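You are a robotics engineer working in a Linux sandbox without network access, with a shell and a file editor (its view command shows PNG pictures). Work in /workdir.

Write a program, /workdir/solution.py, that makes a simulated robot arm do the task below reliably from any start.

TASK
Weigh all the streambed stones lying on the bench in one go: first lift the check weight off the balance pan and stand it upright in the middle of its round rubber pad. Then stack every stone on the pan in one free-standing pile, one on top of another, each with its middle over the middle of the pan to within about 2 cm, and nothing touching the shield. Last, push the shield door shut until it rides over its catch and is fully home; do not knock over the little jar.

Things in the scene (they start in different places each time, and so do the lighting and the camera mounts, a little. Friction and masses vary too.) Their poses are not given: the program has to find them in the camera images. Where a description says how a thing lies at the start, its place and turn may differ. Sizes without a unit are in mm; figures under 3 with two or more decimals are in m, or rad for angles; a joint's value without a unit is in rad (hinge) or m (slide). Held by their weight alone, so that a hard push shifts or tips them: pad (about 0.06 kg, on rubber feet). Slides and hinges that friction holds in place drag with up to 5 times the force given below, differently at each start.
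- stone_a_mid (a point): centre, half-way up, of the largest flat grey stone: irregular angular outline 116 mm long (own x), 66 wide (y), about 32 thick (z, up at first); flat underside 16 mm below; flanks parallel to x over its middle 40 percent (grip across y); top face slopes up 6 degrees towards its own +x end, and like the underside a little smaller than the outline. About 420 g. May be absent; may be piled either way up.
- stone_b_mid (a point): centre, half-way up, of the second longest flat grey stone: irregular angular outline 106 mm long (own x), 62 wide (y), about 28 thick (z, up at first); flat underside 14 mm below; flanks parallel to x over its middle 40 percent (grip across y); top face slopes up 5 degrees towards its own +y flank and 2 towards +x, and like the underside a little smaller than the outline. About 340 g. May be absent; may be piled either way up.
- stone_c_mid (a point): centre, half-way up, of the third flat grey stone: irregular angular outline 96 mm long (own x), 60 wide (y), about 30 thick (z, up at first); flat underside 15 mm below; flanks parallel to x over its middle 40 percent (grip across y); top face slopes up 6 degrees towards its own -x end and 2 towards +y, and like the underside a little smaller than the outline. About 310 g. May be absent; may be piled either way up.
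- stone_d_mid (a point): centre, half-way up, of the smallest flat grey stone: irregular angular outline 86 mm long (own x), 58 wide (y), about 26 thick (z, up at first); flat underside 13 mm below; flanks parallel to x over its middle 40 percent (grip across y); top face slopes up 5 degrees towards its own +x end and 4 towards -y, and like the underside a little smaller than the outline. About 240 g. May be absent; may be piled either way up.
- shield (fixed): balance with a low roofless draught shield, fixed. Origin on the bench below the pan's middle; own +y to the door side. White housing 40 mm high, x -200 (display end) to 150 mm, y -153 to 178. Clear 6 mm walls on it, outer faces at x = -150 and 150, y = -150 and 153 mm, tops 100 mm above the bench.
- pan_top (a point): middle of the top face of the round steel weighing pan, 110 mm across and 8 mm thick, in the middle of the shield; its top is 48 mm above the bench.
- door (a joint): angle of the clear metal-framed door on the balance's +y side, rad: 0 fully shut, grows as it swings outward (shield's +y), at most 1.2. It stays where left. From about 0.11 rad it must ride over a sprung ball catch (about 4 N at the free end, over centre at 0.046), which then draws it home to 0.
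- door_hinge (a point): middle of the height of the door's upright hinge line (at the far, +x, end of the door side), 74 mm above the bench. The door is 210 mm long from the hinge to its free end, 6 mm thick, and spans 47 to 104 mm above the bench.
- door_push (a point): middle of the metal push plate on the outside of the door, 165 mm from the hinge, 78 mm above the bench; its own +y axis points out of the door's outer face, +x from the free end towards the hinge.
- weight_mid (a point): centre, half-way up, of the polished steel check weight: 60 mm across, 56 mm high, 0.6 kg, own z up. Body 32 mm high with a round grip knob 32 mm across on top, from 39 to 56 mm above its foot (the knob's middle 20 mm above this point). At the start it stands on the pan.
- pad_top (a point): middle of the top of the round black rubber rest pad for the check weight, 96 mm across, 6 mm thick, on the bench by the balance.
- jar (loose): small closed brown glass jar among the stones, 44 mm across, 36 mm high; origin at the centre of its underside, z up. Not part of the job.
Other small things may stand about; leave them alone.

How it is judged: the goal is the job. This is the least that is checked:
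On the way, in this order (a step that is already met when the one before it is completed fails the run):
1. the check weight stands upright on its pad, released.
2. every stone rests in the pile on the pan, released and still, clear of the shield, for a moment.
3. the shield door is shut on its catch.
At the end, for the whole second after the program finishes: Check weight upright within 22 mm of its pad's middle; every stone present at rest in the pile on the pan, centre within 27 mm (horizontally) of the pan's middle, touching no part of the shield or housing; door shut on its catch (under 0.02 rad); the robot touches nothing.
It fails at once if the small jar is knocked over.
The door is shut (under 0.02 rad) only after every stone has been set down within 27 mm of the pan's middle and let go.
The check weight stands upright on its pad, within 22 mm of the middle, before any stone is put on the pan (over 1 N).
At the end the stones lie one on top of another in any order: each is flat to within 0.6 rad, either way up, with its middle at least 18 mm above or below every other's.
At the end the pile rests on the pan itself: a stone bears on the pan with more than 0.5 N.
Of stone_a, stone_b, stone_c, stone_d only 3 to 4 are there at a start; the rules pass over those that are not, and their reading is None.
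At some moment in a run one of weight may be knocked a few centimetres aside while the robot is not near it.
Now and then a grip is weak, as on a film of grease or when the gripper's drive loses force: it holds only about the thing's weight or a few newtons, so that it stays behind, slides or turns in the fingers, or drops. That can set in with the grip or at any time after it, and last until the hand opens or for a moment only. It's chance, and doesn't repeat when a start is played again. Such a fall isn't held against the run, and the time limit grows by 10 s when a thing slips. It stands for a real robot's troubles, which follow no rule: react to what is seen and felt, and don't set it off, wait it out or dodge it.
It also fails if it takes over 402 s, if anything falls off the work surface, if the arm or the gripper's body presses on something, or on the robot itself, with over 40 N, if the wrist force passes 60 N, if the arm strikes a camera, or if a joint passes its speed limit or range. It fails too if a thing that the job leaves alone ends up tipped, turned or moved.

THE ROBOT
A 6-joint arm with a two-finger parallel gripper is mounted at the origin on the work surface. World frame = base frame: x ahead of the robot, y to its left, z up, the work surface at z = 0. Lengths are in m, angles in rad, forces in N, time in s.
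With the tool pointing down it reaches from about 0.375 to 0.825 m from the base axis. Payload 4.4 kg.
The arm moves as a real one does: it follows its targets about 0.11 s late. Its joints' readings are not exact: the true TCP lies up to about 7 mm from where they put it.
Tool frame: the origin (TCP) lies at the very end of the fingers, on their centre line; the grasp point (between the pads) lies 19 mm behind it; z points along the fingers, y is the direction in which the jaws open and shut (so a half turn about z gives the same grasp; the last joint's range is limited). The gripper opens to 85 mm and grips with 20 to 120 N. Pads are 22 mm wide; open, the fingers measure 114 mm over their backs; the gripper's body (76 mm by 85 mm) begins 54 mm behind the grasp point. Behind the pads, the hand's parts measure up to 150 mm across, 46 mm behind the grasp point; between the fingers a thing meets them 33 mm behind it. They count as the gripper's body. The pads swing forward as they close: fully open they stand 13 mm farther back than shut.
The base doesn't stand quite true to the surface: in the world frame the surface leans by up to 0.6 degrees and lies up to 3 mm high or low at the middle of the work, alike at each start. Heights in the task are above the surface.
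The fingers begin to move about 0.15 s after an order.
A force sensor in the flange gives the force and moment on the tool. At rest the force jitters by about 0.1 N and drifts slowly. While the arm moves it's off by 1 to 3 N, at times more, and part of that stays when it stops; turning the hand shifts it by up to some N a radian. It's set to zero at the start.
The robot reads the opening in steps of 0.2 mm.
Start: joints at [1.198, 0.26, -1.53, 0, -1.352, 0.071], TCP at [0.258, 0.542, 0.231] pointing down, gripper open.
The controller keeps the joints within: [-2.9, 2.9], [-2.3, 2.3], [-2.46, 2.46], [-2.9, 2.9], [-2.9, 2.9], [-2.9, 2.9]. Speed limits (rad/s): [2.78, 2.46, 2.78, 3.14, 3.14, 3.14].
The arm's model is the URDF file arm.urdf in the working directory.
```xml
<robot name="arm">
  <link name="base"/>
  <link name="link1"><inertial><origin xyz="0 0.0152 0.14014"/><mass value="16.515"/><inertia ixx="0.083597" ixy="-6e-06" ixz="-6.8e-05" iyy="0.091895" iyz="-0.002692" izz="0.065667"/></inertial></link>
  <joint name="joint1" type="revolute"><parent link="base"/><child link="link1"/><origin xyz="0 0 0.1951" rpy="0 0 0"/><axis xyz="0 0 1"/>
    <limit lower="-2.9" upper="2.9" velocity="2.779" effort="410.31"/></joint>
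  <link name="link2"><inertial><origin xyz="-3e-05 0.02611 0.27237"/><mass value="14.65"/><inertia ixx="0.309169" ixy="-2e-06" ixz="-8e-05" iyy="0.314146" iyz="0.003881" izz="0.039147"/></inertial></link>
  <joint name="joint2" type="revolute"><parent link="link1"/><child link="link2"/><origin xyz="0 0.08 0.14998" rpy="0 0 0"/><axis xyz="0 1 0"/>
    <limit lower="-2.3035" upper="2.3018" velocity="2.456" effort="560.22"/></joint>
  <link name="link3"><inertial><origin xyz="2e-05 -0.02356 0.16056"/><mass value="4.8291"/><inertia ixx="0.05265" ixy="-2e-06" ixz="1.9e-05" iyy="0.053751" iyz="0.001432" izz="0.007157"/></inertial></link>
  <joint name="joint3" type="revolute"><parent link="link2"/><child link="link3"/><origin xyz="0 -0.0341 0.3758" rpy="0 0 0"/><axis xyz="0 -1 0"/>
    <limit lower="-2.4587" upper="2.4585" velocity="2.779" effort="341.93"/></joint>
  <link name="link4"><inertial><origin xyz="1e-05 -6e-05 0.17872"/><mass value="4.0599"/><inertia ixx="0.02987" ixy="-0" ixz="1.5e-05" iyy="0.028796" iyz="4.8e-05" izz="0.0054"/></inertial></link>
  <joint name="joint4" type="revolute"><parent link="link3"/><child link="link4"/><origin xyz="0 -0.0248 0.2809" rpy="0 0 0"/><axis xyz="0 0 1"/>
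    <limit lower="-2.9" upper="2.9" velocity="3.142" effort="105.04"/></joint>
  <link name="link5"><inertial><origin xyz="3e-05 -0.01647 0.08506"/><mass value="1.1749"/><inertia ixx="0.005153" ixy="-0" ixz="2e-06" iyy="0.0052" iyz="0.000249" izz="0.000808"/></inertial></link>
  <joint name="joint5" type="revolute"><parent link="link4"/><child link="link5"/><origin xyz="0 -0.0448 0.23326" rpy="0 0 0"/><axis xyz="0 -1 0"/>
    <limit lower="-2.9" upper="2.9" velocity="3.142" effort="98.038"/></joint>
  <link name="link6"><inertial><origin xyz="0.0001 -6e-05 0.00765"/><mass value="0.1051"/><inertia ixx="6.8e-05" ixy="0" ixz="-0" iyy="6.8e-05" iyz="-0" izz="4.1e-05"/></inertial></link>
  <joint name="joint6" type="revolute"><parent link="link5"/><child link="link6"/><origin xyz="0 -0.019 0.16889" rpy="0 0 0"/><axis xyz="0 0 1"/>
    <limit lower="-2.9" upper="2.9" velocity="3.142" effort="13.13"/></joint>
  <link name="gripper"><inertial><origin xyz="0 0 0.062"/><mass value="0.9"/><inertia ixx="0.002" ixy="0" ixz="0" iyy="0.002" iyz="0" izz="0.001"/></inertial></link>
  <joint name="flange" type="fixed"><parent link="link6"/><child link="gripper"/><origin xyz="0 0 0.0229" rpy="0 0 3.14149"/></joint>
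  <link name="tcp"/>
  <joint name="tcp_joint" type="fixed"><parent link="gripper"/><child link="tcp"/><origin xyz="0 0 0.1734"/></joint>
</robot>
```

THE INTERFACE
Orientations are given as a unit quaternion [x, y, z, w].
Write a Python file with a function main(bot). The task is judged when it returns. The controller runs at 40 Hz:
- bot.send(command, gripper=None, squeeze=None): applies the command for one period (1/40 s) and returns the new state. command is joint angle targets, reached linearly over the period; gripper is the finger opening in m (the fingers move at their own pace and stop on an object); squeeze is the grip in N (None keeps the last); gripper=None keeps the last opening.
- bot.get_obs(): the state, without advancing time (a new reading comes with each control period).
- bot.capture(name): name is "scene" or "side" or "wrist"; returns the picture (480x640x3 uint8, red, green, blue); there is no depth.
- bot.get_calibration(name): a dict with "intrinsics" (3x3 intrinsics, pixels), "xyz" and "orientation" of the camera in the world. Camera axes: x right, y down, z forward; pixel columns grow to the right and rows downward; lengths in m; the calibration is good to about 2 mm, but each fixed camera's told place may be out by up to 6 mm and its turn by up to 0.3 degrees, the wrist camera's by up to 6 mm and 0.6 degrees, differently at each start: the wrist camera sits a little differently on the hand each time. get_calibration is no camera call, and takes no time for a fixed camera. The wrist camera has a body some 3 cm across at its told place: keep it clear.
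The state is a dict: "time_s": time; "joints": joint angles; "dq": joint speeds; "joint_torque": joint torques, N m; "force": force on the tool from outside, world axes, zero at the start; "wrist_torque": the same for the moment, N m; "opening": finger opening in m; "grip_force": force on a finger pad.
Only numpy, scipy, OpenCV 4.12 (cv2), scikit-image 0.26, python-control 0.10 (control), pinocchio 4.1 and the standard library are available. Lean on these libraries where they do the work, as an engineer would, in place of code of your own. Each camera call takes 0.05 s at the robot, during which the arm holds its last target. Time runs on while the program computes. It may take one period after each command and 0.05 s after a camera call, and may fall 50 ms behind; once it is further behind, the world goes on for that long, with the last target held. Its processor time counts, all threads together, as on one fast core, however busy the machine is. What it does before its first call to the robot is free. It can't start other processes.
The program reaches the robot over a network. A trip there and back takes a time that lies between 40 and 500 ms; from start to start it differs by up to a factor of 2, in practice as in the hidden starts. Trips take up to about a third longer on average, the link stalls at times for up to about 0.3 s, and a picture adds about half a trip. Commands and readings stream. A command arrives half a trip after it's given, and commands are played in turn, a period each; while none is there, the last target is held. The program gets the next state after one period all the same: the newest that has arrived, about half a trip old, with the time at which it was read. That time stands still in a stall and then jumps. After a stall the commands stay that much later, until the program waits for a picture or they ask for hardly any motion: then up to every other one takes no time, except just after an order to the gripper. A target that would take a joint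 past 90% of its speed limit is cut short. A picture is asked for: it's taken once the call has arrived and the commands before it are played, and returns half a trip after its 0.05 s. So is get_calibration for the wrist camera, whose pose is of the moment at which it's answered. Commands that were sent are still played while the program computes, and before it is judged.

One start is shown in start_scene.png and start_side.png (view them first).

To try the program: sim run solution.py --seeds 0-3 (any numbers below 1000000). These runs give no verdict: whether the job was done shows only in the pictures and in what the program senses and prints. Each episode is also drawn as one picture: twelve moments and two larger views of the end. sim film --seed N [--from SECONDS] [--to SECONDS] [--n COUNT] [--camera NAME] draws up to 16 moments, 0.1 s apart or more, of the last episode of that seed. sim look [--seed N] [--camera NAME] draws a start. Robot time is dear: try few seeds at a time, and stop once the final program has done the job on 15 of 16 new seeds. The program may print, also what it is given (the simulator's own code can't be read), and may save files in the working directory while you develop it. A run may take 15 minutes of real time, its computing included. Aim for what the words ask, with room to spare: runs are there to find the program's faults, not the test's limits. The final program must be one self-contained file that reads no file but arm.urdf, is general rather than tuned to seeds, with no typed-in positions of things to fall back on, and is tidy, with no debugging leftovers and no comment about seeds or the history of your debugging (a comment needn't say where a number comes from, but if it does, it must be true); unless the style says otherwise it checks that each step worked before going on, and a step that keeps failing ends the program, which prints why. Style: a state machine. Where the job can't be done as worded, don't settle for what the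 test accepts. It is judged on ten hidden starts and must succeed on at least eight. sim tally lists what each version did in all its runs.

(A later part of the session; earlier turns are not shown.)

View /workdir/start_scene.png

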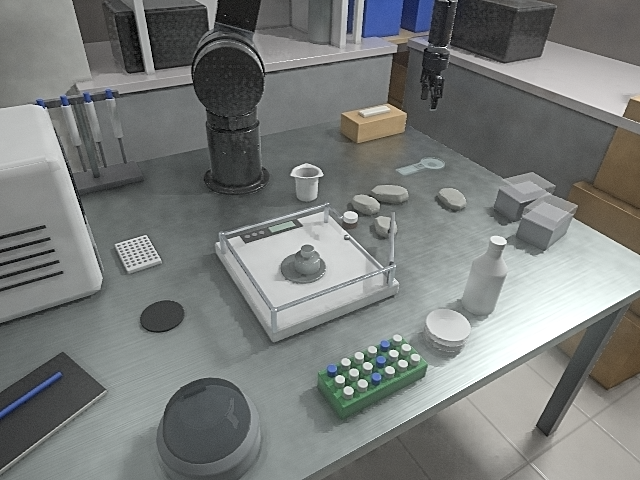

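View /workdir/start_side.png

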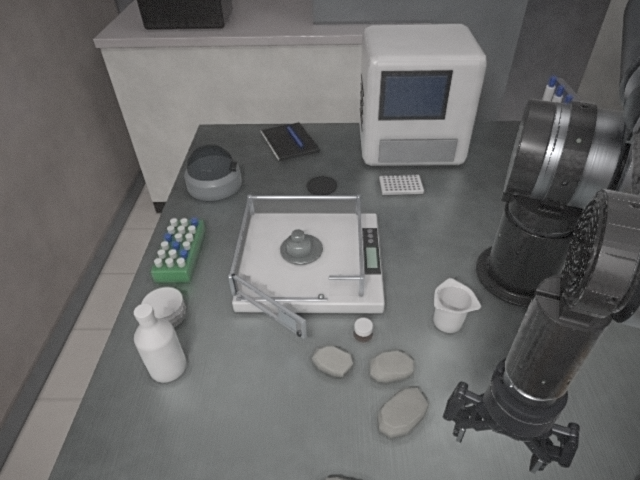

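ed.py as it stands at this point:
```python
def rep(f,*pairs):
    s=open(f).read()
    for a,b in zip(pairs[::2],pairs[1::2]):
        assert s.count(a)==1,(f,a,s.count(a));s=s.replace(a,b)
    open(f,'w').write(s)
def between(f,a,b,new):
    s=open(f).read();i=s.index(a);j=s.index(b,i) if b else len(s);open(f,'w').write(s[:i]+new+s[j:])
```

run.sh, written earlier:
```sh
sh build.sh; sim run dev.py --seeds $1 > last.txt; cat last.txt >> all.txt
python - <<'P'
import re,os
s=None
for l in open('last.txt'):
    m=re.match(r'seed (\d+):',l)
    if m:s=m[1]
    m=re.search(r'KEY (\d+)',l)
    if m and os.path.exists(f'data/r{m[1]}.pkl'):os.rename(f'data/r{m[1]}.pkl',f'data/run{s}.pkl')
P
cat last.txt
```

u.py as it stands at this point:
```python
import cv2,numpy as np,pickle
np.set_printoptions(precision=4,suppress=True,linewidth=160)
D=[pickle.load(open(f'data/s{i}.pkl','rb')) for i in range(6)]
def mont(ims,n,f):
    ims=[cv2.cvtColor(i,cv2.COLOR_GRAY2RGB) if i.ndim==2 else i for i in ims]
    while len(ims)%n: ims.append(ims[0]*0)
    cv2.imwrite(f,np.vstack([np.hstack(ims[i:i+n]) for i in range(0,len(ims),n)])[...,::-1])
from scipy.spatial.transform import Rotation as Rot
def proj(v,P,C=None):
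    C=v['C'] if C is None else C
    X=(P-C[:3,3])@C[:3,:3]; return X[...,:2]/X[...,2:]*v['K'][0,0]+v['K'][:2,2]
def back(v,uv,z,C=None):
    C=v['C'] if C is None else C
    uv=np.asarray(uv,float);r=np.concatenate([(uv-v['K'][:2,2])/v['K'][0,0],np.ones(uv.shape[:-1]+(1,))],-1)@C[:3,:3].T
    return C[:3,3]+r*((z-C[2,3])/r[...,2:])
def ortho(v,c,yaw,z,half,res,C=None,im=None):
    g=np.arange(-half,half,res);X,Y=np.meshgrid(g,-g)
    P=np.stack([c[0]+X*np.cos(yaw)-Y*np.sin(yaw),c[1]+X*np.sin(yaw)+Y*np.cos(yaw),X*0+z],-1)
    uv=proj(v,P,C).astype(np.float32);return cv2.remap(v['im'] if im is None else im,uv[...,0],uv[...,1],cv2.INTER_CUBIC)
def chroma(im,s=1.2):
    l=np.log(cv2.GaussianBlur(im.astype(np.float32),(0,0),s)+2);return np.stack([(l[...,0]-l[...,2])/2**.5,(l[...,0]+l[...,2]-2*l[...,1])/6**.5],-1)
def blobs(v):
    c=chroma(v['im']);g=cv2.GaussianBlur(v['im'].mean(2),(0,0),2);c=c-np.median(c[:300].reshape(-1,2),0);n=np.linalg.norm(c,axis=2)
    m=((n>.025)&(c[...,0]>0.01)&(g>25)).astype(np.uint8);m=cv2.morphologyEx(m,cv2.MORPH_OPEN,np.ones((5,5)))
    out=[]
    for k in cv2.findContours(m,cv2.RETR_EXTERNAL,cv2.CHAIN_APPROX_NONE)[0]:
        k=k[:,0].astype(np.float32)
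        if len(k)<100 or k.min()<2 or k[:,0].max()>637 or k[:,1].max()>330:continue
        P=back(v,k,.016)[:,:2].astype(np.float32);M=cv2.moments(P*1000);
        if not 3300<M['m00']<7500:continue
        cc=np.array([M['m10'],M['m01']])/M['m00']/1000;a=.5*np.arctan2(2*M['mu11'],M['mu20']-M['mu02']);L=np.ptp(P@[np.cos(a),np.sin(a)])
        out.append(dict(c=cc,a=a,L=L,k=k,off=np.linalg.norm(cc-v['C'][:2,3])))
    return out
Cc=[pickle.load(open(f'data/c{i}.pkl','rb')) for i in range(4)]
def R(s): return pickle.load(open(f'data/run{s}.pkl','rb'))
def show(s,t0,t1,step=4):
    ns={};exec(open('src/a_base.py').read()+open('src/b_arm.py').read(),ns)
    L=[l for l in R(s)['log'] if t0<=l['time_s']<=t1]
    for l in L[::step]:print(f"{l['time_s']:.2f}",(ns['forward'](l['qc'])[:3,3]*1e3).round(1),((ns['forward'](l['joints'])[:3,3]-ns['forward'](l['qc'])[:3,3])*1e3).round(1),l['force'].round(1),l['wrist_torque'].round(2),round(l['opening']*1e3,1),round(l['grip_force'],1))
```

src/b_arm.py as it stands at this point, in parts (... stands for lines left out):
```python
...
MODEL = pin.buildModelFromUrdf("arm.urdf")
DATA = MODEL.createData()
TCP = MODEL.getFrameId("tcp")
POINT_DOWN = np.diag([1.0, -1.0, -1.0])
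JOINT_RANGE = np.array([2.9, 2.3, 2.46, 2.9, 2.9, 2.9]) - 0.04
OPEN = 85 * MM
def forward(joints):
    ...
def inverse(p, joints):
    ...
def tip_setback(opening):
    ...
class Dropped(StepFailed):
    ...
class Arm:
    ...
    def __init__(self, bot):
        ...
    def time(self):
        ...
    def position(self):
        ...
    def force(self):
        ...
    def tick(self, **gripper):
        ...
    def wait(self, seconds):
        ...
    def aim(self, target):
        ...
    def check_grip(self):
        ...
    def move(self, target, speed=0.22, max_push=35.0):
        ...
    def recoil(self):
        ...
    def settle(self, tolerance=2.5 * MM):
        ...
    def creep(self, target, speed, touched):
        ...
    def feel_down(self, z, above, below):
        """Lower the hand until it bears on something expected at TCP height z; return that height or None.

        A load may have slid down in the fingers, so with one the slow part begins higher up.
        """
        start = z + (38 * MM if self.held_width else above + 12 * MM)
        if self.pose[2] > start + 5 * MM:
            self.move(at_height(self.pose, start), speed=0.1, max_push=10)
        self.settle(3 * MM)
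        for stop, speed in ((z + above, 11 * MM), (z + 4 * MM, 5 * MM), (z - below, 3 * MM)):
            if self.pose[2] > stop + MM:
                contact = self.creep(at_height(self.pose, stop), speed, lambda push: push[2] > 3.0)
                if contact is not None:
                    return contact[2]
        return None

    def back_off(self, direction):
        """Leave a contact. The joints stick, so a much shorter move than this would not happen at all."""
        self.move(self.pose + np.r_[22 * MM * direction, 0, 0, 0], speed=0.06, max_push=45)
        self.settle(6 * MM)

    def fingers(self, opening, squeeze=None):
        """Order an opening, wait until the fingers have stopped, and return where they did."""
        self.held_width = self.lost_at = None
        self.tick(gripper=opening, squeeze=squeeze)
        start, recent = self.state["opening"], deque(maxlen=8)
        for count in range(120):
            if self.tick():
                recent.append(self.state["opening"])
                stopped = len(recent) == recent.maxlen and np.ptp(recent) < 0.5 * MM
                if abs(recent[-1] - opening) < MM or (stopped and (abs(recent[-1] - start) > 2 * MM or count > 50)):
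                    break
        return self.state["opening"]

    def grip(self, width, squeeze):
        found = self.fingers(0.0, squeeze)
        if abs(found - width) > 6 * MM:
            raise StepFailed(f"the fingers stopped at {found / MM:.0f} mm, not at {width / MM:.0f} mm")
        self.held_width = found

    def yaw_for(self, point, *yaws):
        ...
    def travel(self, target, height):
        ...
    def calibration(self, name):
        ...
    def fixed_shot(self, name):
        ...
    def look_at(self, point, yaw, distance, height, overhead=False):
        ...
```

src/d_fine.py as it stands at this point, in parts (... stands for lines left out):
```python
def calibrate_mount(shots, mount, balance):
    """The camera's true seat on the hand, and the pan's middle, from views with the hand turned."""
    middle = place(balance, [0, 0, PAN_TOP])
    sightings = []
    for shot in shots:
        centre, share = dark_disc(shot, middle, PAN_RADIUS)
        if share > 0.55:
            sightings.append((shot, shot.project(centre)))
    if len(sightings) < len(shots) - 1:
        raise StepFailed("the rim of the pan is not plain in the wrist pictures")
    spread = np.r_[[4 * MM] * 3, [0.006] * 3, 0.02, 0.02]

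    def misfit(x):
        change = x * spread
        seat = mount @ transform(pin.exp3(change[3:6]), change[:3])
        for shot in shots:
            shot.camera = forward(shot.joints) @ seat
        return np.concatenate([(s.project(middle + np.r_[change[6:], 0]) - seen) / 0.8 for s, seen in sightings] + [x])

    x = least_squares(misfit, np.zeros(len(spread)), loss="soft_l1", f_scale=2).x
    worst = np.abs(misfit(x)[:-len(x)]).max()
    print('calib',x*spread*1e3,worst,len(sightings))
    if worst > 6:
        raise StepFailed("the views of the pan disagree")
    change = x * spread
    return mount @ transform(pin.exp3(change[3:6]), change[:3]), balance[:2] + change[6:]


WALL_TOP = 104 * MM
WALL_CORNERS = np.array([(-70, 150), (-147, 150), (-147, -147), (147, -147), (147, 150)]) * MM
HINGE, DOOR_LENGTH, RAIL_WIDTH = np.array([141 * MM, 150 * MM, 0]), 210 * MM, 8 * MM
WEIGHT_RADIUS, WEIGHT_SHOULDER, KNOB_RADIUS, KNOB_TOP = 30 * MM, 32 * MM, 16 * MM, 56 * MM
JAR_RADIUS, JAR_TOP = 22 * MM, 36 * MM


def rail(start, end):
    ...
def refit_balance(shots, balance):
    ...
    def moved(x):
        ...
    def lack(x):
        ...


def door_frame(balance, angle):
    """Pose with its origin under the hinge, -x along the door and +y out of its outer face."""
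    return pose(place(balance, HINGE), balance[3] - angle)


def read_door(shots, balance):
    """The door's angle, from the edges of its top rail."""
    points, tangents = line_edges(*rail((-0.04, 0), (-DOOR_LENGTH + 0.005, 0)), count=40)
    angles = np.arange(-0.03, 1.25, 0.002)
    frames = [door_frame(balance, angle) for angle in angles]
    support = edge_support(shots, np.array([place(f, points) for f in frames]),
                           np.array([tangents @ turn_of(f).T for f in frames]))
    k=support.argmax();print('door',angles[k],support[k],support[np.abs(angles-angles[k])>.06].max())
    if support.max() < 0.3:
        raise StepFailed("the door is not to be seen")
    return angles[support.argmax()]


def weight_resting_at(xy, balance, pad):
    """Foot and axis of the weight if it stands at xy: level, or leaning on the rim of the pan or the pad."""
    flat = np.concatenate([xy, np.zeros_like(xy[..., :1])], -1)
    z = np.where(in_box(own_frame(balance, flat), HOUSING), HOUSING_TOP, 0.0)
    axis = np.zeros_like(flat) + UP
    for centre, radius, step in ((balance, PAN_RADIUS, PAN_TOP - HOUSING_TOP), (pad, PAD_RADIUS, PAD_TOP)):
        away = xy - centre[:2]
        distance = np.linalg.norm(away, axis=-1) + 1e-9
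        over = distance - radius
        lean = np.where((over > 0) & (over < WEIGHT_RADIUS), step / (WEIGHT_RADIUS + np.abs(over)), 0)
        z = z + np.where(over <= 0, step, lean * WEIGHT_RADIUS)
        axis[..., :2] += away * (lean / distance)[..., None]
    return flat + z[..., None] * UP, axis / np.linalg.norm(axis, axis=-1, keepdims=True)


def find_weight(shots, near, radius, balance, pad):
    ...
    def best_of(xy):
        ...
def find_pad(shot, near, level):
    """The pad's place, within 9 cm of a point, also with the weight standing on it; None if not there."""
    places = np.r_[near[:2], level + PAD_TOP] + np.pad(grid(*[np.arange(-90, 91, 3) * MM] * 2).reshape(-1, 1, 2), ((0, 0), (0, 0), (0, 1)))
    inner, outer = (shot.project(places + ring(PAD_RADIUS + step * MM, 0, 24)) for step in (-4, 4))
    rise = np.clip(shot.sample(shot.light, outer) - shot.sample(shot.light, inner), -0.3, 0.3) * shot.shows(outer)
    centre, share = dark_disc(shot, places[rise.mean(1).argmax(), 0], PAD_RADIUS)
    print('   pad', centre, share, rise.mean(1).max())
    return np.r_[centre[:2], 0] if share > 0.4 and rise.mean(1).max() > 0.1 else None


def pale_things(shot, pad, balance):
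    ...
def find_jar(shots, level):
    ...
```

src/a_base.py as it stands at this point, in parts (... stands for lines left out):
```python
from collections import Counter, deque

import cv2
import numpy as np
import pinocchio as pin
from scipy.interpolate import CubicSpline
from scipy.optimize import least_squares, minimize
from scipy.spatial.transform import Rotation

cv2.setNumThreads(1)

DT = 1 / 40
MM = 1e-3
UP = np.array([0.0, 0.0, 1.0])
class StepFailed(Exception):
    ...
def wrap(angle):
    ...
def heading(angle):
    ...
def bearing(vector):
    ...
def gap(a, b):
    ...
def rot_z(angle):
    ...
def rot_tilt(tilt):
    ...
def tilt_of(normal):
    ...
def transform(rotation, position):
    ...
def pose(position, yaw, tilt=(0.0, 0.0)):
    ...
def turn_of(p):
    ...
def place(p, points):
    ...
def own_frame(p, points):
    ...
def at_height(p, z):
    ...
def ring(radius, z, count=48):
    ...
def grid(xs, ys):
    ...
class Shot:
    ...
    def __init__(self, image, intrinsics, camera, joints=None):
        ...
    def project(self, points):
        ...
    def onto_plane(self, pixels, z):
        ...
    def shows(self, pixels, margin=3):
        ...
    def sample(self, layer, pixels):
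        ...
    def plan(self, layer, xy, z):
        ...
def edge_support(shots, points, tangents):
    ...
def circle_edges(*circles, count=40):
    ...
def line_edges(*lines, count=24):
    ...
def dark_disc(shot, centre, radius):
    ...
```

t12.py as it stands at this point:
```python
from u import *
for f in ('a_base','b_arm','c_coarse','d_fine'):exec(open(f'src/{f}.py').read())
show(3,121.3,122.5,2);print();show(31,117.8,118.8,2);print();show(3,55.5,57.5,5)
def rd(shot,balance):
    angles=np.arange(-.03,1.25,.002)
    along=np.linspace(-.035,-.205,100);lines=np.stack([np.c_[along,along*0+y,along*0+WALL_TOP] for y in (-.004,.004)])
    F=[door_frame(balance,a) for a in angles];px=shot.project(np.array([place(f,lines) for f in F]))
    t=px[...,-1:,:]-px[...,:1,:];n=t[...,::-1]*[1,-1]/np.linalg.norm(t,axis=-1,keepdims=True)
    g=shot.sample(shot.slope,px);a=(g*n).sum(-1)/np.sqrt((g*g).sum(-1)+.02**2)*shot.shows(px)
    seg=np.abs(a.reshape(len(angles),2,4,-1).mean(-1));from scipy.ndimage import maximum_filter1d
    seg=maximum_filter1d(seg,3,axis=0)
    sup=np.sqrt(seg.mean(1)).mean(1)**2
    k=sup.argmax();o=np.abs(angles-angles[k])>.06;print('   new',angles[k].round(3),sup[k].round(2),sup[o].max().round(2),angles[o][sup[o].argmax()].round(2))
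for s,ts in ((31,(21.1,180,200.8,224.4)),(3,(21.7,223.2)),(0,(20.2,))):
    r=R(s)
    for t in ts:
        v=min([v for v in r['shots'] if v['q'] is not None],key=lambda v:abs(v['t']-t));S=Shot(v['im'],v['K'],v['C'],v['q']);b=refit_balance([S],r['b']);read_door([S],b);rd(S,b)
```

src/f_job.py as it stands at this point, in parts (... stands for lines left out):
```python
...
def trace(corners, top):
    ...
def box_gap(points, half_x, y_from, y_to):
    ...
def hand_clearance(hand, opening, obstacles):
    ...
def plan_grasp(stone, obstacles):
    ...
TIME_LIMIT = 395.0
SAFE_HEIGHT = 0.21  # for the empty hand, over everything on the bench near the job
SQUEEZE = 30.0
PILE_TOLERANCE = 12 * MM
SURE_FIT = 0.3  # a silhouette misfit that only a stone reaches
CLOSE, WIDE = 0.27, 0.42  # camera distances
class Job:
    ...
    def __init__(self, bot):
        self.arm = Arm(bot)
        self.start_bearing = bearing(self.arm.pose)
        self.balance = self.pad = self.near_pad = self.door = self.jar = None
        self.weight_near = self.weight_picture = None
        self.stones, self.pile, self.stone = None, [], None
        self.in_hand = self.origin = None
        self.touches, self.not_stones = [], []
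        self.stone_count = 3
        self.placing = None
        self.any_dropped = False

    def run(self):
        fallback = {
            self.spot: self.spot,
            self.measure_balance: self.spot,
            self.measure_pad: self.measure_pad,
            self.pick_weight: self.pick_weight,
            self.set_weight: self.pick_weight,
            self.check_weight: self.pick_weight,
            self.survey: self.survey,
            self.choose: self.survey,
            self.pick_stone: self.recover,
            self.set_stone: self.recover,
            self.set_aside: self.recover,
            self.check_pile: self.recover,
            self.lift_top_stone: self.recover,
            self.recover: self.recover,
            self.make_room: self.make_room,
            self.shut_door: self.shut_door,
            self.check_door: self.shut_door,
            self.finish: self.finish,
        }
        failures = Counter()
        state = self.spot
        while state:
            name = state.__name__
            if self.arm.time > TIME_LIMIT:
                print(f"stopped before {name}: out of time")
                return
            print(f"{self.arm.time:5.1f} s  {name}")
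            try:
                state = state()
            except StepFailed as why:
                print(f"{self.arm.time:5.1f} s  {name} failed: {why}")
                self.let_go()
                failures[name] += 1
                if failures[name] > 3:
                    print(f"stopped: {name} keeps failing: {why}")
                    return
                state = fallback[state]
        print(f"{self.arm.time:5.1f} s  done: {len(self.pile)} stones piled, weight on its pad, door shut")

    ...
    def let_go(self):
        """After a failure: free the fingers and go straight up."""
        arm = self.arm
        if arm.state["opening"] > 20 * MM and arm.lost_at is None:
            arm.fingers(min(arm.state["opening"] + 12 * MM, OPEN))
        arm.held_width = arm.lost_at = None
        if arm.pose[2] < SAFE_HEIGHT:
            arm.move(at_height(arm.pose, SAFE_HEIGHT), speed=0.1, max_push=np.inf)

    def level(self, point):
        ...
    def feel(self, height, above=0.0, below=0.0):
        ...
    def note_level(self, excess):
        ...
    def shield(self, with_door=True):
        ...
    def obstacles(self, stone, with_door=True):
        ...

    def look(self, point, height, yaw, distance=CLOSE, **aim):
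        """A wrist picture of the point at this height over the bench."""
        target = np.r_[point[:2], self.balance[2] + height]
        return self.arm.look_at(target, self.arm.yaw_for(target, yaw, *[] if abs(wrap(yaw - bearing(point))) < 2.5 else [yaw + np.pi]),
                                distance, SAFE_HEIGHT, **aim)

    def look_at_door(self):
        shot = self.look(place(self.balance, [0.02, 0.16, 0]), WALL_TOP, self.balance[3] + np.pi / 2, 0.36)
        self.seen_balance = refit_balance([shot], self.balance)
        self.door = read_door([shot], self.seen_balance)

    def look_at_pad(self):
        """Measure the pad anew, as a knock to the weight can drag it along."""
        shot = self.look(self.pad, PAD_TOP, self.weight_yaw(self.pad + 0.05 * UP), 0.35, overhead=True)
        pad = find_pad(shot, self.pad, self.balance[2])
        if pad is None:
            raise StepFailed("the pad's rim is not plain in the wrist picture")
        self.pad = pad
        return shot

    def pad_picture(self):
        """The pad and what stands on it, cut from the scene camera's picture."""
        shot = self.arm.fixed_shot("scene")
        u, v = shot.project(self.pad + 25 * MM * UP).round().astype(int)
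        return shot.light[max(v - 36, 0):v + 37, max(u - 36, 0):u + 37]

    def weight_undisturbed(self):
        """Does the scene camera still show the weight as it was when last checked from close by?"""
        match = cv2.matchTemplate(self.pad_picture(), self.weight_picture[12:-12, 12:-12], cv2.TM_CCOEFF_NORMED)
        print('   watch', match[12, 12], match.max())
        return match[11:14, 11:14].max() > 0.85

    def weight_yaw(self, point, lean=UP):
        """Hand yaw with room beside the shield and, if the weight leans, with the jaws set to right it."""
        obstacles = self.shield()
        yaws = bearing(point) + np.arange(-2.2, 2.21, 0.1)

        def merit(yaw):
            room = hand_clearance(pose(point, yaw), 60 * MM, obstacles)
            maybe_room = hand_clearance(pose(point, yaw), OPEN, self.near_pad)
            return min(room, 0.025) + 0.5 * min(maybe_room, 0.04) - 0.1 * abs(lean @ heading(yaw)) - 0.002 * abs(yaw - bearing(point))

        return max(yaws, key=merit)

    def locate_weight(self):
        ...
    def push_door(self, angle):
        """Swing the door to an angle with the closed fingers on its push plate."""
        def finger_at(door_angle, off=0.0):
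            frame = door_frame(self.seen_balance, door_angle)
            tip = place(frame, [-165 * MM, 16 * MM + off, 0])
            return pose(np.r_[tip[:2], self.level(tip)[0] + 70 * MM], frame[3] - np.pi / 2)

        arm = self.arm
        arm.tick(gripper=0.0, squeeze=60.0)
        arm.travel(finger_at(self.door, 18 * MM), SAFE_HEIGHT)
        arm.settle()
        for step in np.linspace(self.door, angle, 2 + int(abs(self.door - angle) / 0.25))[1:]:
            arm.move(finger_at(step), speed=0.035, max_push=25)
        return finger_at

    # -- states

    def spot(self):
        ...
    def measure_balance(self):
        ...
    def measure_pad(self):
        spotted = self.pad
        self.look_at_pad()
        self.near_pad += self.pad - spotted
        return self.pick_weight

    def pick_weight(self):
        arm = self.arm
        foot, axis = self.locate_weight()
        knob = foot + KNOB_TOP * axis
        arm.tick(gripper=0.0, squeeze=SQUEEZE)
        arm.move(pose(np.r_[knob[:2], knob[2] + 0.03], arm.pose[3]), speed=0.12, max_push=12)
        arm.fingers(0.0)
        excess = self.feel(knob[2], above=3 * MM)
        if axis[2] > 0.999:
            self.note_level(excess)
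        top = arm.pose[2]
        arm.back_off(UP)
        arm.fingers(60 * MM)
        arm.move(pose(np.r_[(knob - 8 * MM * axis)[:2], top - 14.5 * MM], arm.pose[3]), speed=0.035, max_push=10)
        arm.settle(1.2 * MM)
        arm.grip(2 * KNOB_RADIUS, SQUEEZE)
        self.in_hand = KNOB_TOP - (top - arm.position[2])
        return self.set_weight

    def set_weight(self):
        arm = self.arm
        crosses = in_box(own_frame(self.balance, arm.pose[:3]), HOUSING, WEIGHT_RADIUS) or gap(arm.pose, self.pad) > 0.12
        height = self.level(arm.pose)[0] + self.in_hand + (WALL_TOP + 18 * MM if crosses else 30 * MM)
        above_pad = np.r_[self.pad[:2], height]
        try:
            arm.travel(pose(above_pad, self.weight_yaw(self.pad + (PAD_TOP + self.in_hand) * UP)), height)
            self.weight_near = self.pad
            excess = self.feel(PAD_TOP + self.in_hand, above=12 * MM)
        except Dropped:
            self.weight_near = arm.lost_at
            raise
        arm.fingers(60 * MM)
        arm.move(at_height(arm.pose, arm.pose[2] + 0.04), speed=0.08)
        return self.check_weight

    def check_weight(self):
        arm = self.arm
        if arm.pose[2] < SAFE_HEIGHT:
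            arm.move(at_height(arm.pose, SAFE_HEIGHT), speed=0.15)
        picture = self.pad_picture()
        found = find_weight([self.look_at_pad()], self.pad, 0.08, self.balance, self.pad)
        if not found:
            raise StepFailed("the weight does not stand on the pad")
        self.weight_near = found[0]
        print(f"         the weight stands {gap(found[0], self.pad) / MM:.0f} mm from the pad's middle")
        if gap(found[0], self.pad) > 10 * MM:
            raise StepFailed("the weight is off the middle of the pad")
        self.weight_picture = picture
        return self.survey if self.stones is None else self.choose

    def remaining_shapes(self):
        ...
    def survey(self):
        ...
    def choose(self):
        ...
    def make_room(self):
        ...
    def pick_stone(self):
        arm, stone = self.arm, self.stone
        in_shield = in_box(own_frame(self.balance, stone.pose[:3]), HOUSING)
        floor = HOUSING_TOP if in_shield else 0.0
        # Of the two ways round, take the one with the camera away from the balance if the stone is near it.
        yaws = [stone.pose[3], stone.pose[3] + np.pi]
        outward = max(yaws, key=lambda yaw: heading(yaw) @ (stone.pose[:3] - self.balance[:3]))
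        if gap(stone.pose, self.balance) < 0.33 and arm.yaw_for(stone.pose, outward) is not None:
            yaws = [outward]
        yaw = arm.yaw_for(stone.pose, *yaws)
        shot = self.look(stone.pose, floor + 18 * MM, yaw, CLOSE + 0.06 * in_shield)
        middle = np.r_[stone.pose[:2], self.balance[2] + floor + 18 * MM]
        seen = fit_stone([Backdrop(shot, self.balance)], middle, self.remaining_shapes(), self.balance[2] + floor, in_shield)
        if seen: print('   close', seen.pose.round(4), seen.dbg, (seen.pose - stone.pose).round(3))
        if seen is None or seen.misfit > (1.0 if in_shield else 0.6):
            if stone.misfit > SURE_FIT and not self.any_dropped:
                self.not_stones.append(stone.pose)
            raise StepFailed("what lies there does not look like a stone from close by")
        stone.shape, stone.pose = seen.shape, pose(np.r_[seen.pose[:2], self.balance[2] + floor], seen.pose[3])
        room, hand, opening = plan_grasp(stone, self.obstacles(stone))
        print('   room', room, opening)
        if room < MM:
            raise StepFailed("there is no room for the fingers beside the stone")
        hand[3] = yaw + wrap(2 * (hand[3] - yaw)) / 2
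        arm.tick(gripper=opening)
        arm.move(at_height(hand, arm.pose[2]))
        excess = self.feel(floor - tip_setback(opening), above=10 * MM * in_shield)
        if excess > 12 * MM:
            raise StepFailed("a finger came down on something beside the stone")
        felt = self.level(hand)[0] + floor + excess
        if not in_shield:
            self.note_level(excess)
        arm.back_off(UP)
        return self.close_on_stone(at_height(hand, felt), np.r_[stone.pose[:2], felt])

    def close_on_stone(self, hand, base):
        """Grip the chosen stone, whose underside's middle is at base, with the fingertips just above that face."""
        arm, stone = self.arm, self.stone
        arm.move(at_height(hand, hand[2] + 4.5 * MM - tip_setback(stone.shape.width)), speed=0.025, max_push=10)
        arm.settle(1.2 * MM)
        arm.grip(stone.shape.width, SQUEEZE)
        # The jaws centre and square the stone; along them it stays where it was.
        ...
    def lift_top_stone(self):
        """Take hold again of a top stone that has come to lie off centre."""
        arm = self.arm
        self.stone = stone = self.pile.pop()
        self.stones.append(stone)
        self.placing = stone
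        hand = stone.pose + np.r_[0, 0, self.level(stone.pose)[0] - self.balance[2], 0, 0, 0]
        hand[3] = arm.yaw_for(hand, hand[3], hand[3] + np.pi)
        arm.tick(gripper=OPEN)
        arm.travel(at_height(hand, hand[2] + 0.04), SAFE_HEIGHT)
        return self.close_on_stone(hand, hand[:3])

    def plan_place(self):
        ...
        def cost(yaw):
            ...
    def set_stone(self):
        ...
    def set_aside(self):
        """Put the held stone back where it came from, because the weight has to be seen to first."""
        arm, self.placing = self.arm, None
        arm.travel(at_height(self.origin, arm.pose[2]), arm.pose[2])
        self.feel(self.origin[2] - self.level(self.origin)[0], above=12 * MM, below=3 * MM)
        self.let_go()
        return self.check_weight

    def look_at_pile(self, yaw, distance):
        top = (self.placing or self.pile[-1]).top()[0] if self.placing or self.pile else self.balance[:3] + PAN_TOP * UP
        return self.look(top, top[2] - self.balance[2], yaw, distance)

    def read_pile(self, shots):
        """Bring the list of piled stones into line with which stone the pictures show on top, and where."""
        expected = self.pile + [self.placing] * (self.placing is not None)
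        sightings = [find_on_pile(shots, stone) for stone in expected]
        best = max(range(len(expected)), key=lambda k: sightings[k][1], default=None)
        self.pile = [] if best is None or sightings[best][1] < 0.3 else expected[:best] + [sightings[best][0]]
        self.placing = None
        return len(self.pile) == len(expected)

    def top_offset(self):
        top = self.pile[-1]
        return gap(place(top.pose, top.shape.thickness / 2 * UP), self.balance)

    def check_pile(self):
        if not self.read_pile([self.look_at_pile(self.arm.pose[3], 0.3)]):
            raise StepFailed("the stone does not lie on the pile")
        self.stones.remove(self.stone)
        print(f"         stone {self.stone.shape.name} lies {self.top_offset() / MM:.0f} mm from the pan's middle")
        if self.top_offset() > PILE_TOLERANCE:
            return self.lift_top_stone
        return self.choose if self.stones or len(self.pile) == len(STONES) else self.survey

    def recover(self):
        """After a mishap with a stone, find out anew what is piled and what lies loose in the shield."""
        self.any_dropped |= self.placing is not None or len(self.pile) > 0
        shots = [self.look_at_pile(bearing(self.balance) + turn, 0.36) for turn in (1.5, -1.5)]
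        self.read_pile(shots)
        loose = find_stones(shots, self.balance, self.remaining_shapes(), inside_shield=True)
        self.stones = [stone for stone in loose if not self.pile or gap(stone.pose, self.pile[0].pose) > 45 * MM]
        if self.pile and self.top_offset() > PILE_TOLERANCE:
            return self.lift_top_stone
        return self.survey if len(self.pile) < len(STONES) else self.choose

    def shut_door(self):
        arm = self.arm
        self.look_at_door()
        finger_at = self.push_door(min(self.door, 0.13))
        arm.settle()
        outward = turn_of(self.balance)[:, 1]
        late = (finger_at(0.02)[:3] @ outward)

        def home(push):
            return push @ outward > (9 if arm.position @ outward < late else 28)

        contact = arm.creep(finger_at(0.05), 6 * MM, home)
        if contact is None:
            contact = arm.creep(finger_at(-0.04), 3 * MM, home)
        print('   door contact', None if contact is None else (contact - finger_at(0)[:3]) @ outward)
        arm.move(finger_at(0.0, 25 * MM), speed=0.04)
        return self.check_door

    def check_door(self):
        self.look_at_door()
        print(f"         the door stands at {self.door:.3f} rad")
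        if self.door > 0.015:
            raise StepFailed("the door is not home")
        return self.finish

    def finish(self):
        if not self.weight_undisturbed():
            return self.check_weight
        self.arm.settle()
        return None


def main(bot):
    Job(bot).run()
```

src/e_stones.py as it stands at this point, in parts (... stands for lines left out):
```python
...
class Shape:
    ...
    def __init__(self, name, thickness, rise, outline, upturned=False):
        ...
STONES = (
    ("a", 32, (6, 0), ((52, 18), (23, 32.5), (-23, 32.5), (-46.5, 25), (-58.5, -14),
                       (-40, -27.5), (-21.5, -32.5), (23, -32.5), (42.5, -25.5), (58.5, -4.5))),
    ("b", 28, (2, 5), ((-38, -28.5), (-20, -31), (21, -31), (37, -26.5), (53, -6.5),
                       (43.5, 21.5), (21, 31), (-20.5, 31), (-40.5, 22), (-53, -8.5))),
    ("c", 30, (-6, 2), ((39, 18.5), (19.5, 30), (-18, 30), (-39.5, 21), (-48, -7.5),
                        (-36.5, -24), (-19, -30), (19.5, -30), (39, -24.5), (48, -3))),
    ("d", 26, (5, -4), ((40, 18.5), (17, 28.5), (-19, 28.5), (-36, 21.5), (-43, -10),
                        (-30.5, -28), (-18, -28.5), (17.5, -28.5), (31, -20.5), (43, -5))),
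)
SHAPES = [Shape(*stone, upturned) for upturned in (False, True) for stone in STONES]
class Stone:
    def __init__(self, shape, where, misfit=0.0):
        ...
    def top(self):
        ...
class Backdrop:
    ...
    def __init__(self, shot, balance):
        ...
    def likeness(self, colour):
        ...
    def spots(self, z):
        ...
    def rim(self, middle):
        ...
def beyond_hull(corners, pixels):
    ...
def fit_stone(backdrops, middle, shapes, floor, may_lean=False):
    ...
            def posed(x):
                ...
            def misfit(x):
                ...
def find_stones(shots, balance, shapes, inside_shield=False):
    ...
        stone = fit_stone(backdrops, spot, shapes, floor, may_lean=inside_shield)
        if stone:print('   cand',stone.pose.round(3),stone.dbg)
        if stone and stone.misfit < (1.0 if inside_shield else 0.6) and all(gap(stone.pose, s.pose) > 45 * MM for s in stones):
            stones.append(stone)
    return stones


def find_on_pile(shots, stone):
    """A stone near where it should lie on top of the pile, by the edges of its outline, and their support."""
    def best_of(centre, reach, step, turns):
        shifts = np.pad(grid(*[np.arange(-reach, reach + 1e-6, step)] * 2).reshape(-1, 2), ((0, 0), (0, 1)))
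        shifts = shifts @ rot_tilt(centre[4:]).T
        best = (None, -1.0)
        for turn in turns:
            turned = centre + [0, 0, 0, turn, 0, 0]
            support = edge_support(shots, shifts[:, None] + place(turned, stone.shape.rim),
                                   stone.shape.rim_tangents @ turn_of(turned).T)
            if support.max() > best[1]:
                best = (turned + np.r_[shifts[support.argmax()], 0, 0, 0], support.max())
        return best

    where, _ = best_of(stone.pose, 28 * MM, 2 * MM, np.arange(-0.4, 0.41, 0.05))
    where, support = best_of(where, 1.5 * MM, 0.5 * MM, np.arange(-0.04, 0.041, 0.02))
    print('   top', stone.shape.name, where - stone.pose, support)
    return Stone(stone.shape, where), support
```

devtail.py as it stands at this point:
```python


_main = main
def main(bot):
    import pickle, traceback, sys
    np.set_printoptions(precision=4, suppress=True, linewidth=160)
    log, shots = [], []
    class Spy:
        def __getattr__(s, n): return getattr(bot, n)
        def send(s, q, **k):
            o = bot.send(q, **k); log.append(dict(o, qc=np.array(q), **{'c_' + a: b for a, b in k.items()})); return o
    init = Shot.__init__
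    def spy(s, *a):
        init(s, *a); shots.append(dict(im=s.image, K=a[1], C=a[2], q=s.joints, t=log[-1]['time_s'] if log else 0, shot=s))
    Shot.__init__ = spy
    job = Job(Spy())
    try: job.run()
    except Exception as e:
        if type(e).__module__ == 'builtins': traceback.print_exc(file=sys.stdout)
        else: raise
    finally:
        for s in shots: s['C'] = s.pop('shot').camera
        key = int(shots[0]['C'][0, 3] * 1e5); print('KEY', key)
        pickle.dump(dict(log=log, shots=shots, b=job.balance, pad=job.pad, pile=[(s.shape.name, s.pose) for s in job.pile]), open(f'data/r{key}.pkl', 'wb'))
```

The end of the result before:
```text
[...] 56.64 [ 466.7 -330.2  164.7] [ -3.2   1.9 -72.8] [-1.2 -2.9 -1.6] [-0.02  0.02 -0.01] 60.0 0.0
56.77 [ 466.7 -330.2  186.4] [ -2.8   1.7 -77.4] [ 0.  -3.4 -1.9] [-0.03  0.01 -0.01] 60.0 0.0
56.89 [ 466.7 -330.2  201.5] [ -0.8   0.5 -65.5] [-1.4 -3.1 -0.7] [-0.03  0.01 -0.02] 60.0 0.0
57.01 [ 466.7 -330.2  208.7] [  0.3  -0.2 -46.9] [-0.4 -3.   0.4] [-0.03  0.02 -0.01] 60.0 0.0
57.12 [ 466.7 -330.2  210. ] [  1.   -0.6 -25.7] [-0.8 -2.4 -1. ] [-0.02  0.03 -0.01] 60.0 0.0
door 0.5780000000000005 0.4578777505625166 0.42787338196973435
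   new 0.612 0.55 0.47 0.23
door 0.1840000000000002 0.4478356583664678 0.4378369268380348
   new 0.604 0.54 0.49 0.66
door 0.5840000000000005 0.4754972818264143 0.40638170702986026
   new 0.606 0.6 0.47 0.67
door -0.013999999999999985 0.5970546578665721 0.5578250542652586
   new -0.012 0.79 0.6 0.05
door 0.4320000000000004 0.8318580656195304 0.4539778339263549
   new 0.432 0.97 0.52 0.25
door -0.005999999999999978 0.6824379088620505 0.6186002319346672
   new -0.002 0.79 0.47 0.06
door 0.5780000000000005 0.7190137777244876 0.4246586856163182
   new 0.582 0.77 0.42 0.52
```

```bash
cd /workdir; python - <<'E'
from ed import *
A='src/b_arm.py';J='src/f_job.py';F='src/d_fine.py'
between(A,'    def back_off(','    def fingers(','''    def back_off(self, direction):
        """Leave a contact, briskly and far enough to break the joints' stiction, which keeps the force up."""
        start = self.pose
        for distance in (4, 8, 12, 15, 18, 20, 21.5, 22):
            self.aim(start + np.r_[distance * MM * direction, 0, 0, 0])
            self.tick()
        self.settle(6 * MM)

''')
rep(A,"        found = self.fingers(0.0, squeeze)\n","        self.fingers(width + 5 * MM, squeeze)\n        found = self.fingers(0.0)\n",
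"(z + 4 * MM, 5 * MM), (z - below, 3 * MM)","(z + 5 * MM, 5 * MM), (z - below, 2.5 * MM)")
between(F,'    spread = np.r_[[4','WALL_TOP =','''    spread = np.r_[[4 * MM] * 3, [0.006] * 3, 0.02, 0.02]

    def seat(x):
        change = x * spread
        return mount @ transform(pin.exp3(change[3:6]), change[:3])

    def misfit(x):
        for shot in shots:
            shot.camera = forward(shot.joints) @ seat(x)
        centre = middle + np.r_[(x * spread)[6:], 0]
        return np.concatenate([(shot.project(centre) - seen) / 0.8 for shot, seen in sightings] + [x])

    while len(sightings) >= len(shots) - 1:
        x = least_squares(misfit, np.zeros(len(spread)), loss="soft_l1").x
        errors = np.linalg.norm(misfit(x)[:-len(x)].reshape(-1, 2), axis=1)
        print('calib',x*spread*1e3,errors)
        if errors.max() < 3.5:
            return seat(x), balance[:2] + (x * spread)[6:]
        del sightings[errors.argmax()]
    raise StepFailed("the wrist pictures do not agree on where the pan is")


''')
rep(F,'''    if len(sightings) < len(shots) - 1:
        raise StepFailed("the rim of the pan is not plain in the wrist pictures")
''','')
between(F,'def read_door(','def weight_resting_at','''def read_door(views):
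    """The door's angle, from the edges of its top rail; views are pairs of a shot and the balance's pose in it."""
    points, tangents = line_edges(*rail((-0.035, 0), (-DOOR_LENGTH + 0.005, 0)), count=80)
    angles = np.arange(-0.03, 1.25, 0.002)
    support = 0
    for shot, balance in views:
        frames = [door_frame(balance, angle) for angle in angles]
        edges = np.array([place(frame, points) for frame in frames])
        aligned = edge_support([shot], edges, np.array([tangents @ turn_of(frame).T for frame in frames]))
        # A true edge also keeps its sign along each stretch of rail, which an edge that crosses it does not.
        pixels = shot.project(edges)
        along = pixels[:, :1] - pixels[:, 79:80]
        slope = shot.sample(shot.slope, pixels)
        across = np.sum(slope * along[..., ::-1] * [1, -1], -1) / np.linalg.norm(along, axis=-1)
        across *= shot.shows(pixels) / np.hypot(np.linalg.norm(slope, axis=-1), 0.02)
        steady = maximum_filter1d(np.abs(across.reshape(len(angles), 2, 4, -1).mean(-1)), 3, axis=0)
        support = support + (aligned + np.sqrt(steady.mean(1)).mean(1) ** 2) / (2 * len(views))
    k=support.argmax();print('door',angles[k],support[k],support[np.abs(angles-angles[k])>.06].max())
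    if support.max() < 0.3:
        raise StepFailed("the door is not to be seen")
    return angles[support.argmax()]


''')
rep('src/a_base.py',"from scipy.optimize","from scipy.ndimage import maximum_filter1d\nfrom scipy.optimize")
rep(F,"within 9 cm","within 12 cm","np.arange(-90, 91, 3)","np.arange(-120, 121, 3)")
between(J,'    def look_at_door(','    def weight_yaw(','''    def look_at_door(self):
        shots = [self.look(place(self.balance, [0.02, y, 0]), WALL_TOP, self.balance[3] + np.pi / 2, 0.37) for y in (0.15, 0.25)]
        self.seen_balance = refit_balance(shots[:1], self.balance)
        self.door = read_door([(shot, self.seen_balance) for shot in shots])

    def look_at_pad(self):
        """Measure the pad from right above; a knock to the weight can drag it a long way."""
        for _ in range(3):
            shot = self.look(self.pad, PAD_TOP, self.weight_yaw(self.pad + 0.05 * UP), 0.35, overhead=True)
            pad = find_pad(shot, self.pad, self.balance[2])
            centred = pad is not None and gap(pad, self.pad) < 25 * MM
            if pad is None:
                pad = find_pad(self.arm.fixed_shot("scene"), self.pad, 0.0)
            if pad is not None:
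                self.pad = pad
            if centred:
                return shot
        raise StepFailed("the pad's rim is not plain in the pictures")

    def weight_undisturbed(self):
        """Does the scene camera still show the weight as it was when last checked from close by?"""
        shot = self.arm.fixed_shot("scene")
        middle = shot.project(self.pad + 25 * MM * UP)
        now, before = (cv2.getRectSubPix(s.light, (size, size), middle) for s, size in ((shot, 51), (self.weight_picture, 49)))
        match = cv2.matchTemplate(now, before, cv2.TM_CCOEFF_NORMED).max()
        print('   watch', match)
        return match > 0.88

''')
rep(J,'''        picture = self.pad_picture()
''','''        self.look_at_pad()
        picture = arm.fixed_shot("scene")
''','''        arm = self.arm
        if arm.pose[2] < SAFE_HEIGHT:
            arm.move(at_height(arm.pose, SAFE_HEIGHT), speed=0.15)
        self.look_at_pad()
        picture = arm.fixed''','''        self.look_at_pad()
        picture = self.arm.fixed''',
'''        excess = self.feel(floor - tip_setback(opening), above=10 * MM * in_shield)
        if excess > 12 * MM:
            raise StepFailed("a finger came down on something beside the stone")
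        felt = self.level(hand)[0] + floor + excess
        if not in_shield:
            self.note_level(excess)
        arm.back_off(UP)
''','''        felt = self.level(hand)[0] + floor
        if in_shield or self.level(hand)[1] > 6 * MM:
            excess = self.feel(floor - tip_setback(opening), above=10 * MM * in_shield)
            arm.back_off(UP)
            if excess > 12 * MM:
                raise StepFailed("a finger came down on something beside the stone")
            felt += excess
            if not in_shield:
                self.note_level(excess)
        else:
            arm.move(at_height(hand, felt + 36 * MM), speed=0.1, max_push=10)
            arm.settle()
''','''        if axis[2] > 0.999:
            self.note_level(excess)
        top = arm.pose[2]
        arm.back_off(UP)
''','''        top = arm.pose[2]
        arm.back_off(UP)
        if axis[2] > 0.999:
            self.note_level(excess)
''',"            excess = self.feel(PAD_TOP","            self.feel(PAD_TOP",
"        arm.move(finger_at(0.0, 25 * MM), speed=0.04)\n","        arm.back_off(outward)\n",
"            self.survey: self.survey,","            self.survey: self.recover,",
'''                self.let_go()
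                failures''','''                self.mishap_at = self.arm.pose[:3] if self.arm.lost_at is None else self.arm.lost_at
                self.let_go()
                failures''',"self.placing = None\n\n    def run","self.placing = self.mishap_at = None\n\n    def run",
'''        except Dropped:
            self.weight_near = arm.lost_at
''','''        except Dropped:
            self.weight_near = arm.lost_at
''')
between(J,'    def look_at_pile(','    def shut_door(','''    def top_offset(self):
        top = self.pile[-1]
        return gap(place(top.pose, top.shape.thickness / 2 * UP), self.balance)

    def check_pile(self):
        top = self.placing.top()[0]
        shot = self.look(top, top[2] - self.balance[2], self.arm.pose[3], 0.3)
        stone = find_on_pile([shot], self.placing, 0.4)
        if stone is None or self.loose_in_shield([shot], SHAPES):
            raise StepFailed("the stone does not lie on the pile")
        self.stones.remove(self.stone)
        self.pile.append(stone)
        self.placing = None
        print(f"         stone {stone.shape.name} lies {self.top_offset() / MM:.0f} mm from the pan's middle")
        if self.top_offset() > PILE_TOLERANCE:
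            return self.lift_top_stone
        return self.choose if self.stones or len(self.pile) == len(STONES) else self.survey

    def loose_in_shield(self, shots, shapes, pan_bare=False):
        found = find_stones(shots, self.balance, shapes, inside_shield=True)
        return [stone for stone in found if pan_bare or gap(stone.pose, self.balance) > 50 * MM]

    def count_pile(self, expected):
        """Feel with the closed fingers how many of these stones lie one on another on the pan."""
        arm = self.arm
        arm.tick(gripper=0.0)
        arm.travel(pose(np.r_[self.balance[:2], SAFE_HEIGHT], bearing(self.balance)), SAFE_HEIGHT)
        for count in range(len(expected), 0, -1):
            z = self.level(arm.pose)[0] + expected[count - 1].top()[0][2] - self.balance[2]
            if arm.feel_down(z, 14 * MM, 9 * MM) is not None:
                arm.back_off(UP)
                return count
        return 0

    def recover(self):
        """After a mishap with a stone, find out anew what is piled and what lies loose in the shield."""
        self.any_dropped |= self.placing is not None
        expected = self.pile + [self.placing] * (self.placing is not None)
        at_pile = gap(self.mishap_at, self.balance) < 0.1 and len(expected) > 0
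        if at_pile:
            self.pile = expected[:self.count_pile(expected)]
        self.placing = None
        height = self.pile[-1].top()[0][2] - self.balance[2] if self.pile else PAN_TOP
        shots = [self.look(self.balance, height, bearing(self.balance) + turn, 0.45 - height) for turn in (1.5, -1.5)]
        if at_pile and self.pile:
            top = find_on_pile(shots, self.pile[-1], 0.4) or find_on_pile(shots, self.pile[-1], np.pi)
            if top is None:
                raise StepFailed("the top of the pile is not to be made out")
            self.pile[-1] = top
        self.stones = self.loose_in_shield(shots, self.remaining_shapes(), pan_bare=not self.pile)
        if self.pile and self.top_offset() > PILE_TOLERANCE:
            return self.lift_top_stone
        return self.choose if self.stones or len(self.pile) == len(STONES) else self.survey

''')
rep(J,"        arm.travel(at_height(hand, hand[2] + 0.04), SAFE_HEIGHT)\n","        arm.travel(at_height(hand, hand[2] + 0.04), SAFE_HEIGHT)\n        arm.settle()\n")
S='src/e_stones.py'
rep(S,'def find_on_pile(shots, stone):','def find_on_pile(shots, stone, turn_range):','by the edges of its outline, and their support."""','by the edges of its outline; None if not there."""',
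"np.arange(-0.4, 0.41, 0.05)","np.arange(-turn_range, turn_range + 0.01, 0.05)","return Stone(stone.shape, where), support","return Stone(stone.shape, where) if support > 0.4 else None")
rep('devtail.py',"        for s in shots: s['C'] = s.pop('shot').camera\n","        for s in shots: s['C'] = s.pop('shot').camera; s['im'] = cv2.imencode('.png', s['im'], [cv2.IMWRITE_PNG_COMPRESSION, 3])[1]\n")
rep('u.py',"def R(s): return pickle.load(open(f'data/run{s}.pkl','rb'))","""def R(s):
    r=pickle.load(open(f'data/run{s}.pkl','rb'))
    for v in r['shots']:
        if v['im'].ndim<3:v['im']=cv2.imdecode(v['im'],1)
    return r""")
E
sed -i 's/^cat last.txt$/cut -c1-170 last.txt | grep -v -E "^ *(balance|pad 0|pad 1|refit|   watch|   grip|KEY)|s  choose|drawn"/' run.sh; time sh run.sh 6,8,12,27
```

```text
seed 6: ran (59.76 s, 1.37 s of it while the program computed)
  peaks (forces smoothed over 0.04 s; joint_speed as a share of its limit): {'wrist_N': 25.34, 'joint_speed': 0.68}
  printed:
      0.0 s  spot
      0.0 s  measure_balance
    calib [-2.03   -0.2252  0.0623  3.6271  2.0433  0.3504 -4.3073 -0.5551] [0.2045 0.0503 0.4726 0.7109]
    door 0.4680000000000004 0.70240941108954 0.3598650883512545
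     22.5 s  measure_pad
       pad [ 0.4749 -0.4294  0.0042] 0.9861111111111112 0.3
     26.0 s  pick_weight
    weight [ 0.4387 -0.1156] 0.6504390727045382 0.3025678407579322
    weight [ 0.4387 -0.1161] 0.6342771664465717 0.28311635959342013
       felt -2.5 level 0.0 [ 2.5 -5.5  0.3]
     43.8 s  set_weight
       felt -0.8 level -2.5 [ 2.  -7.9 -5.7]
     57.1 s  check_weight
    Traceback (most recent call last):
      File "/workdir/dev.py", line 1374, in main
        try: job.run()
             ~~~~~~~^^
      File "/workdir/dev.py", line 927, in run
        state = state()
      File "/workdir/dev.py", line 1128, in check_weight
        picture = self.pad_picture()
                  ^^^^^^^^^^^^^^^^
    AttributeError: 'Job' object has no attribute 'pad_picture'
seed 8: ran (9.05 s, 4.31 s of it while the program computed)
  peaks (forces smoothed over 0.04 s; joint_speed as a share of its limit): {'wrist_N': 0.03, 'joint_speed': 0.0}
  printed:
      0.0 s  spot
      0.0 s  measure_balance
      1.9 s  measure_balance failed: the hand cannot reach [0.8   0.243 0.292 1.774 0.    0.   ]
      1.9 s  spot
      1.9 s  measure_balance
      3.8 s  measure_balance failed: the hand cannot reach [0.8   0.243 0.292 1.774 0.    0.   ]
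      3.8 s  spot
      3.8 s  measure_balance
      5.6 s  measure_balance failed: the hand cannot reach [0.8   0.243 0.292 1.774 0.    0.   ]
      5.7 s  spot
      5.7 s  measure_balance
      7.5 s  measure_balance failed: the hand cannot reach [0.8   0.243 0.292 1.774 0.    0.   ]
    stopped: measure_balance keeps failing: the hand cannot reach [0.8   0.243 0.292 1.774 0.    0.   ]
seed 12: ran (57.58 s, 1.37 s of it while the program computed)
  peaks (forces smoothed over 0.04 s; joint_speed as a share of its limit): {'wrist_N': 21.12, 'joint_speed': 0.68}
  printed:
      0.0 s  spot
      0.0 s  measure_balance
    calib [ -2.4274   2.8115   0.4141   2.2685   5.6999   0.5928 -11.1474  -4.2144] [ 1.3462 17.5594  1.985   4.4151  0.2929]
    calib [  0.3629   1.028    0.3448  -1.0867  -0.2677  -0.089  -11.5152  -5.2007] [1.6601 0.8985 0.9554 1.3397]
    door 0.6140000000000005 0.8144772769783969 0.3860665757638818
     21.2 s  measure_pad
       pad [ 0.5302 -0.4143  0.0027] 0.875 0.3
     25.0 s  pick_weight
    weight [ 0.4365 -0.1227] 0.5470932454648246 0.299483850214603
    weight [ 0.435  -0.1242] 0.5752834623487579 0.28635248405323555
       felt -2.5 level 0.0 [0.8 1.9 0.5]
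     42.0 s  set_weight
       felt -0.5 level -2.5 [ 1.3  2.1 -5.7]
     54.9 s  check_weight
    Traceback (most recent call last):
      File "/workdir/dev.py", line 1374, in main
        try: job.run()
             ~~~~~~~^^
      File "/workdir/dev.py", line 927, in run
        state = state()
      File "/workdir/dev.py", line 1128, in check_weight
        picture = self.pad_picture()
                  ^^^^^^^^^^^^^^^^
    AttributeError: 'Job' object has no attribute 'pad_picture'
seed 27: ran (63.57 s, 1.38 s of it while the program computed)
  peaks (forces smoothed over 0.04 s; joint_speed as a share of its limit): {'wrist_N': 31.61, 'joint_speed': 0.68}
  printed:
      0.0 s  spot
      0.0 s  measure_balance
    calib [-5.3056  0.0258 -0.0375 -3.0054 -1.4364 -0.2593 -2.2198 -2.9695] [0.301  1.2325 1.2696 0.9954 0.1227]
    door 0.6900000000000006 0.6688442309302662 0.47977133801266275
     21.9 s  measure_pad
       pad [ 0.4633 -0.5253 -0.0017] 1.0 0.3
     27.1 s  pick_weight
    weight [ 0.5523 -0.0535] 0.5373727624793173 0.299147227217042
    weight [ 0.5518 -0.054 ] 0.5669409271454442 0.2954980210472111
       felt -1.4 level 0.0 [-3.4 -1.9  2.8]
     45.9 s  set_weight
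       felt -2.7 level -1.4 [-4.7 -2.  -5.7]
     60.9 s  check_weight
    Traceback (most recent call last):
      File "/workdir/dev.py", line 1374, in main
        try: job.run()
             ~~~~~~~^^
      File "/workdir/dev.py", line 927, in run
        state = state()
      File "/workdir/dev.py", line 1128, in check_weight
        picture = self.pad_picture()
                  ^^^^^^^^^^^^^^^^
    AttributeError: 'Job' object has no attribute 'pad_picture'
4 run
Traceback (most recent call last):
  File "<stdin>", line 95, in <module>
  File "/workdir/ed.py", line 4, in rep
    assert s.count(a)==1,(f,a,s.count(a));s=s.replace(a,b)
           ^^^^^^^^^^^^^
AssertionError: ('src/f_job.py', 'self.placing = None\n\n    def run', 0)

real	1m7.225s
user	0m0.076s
sys	0m0.026s
```

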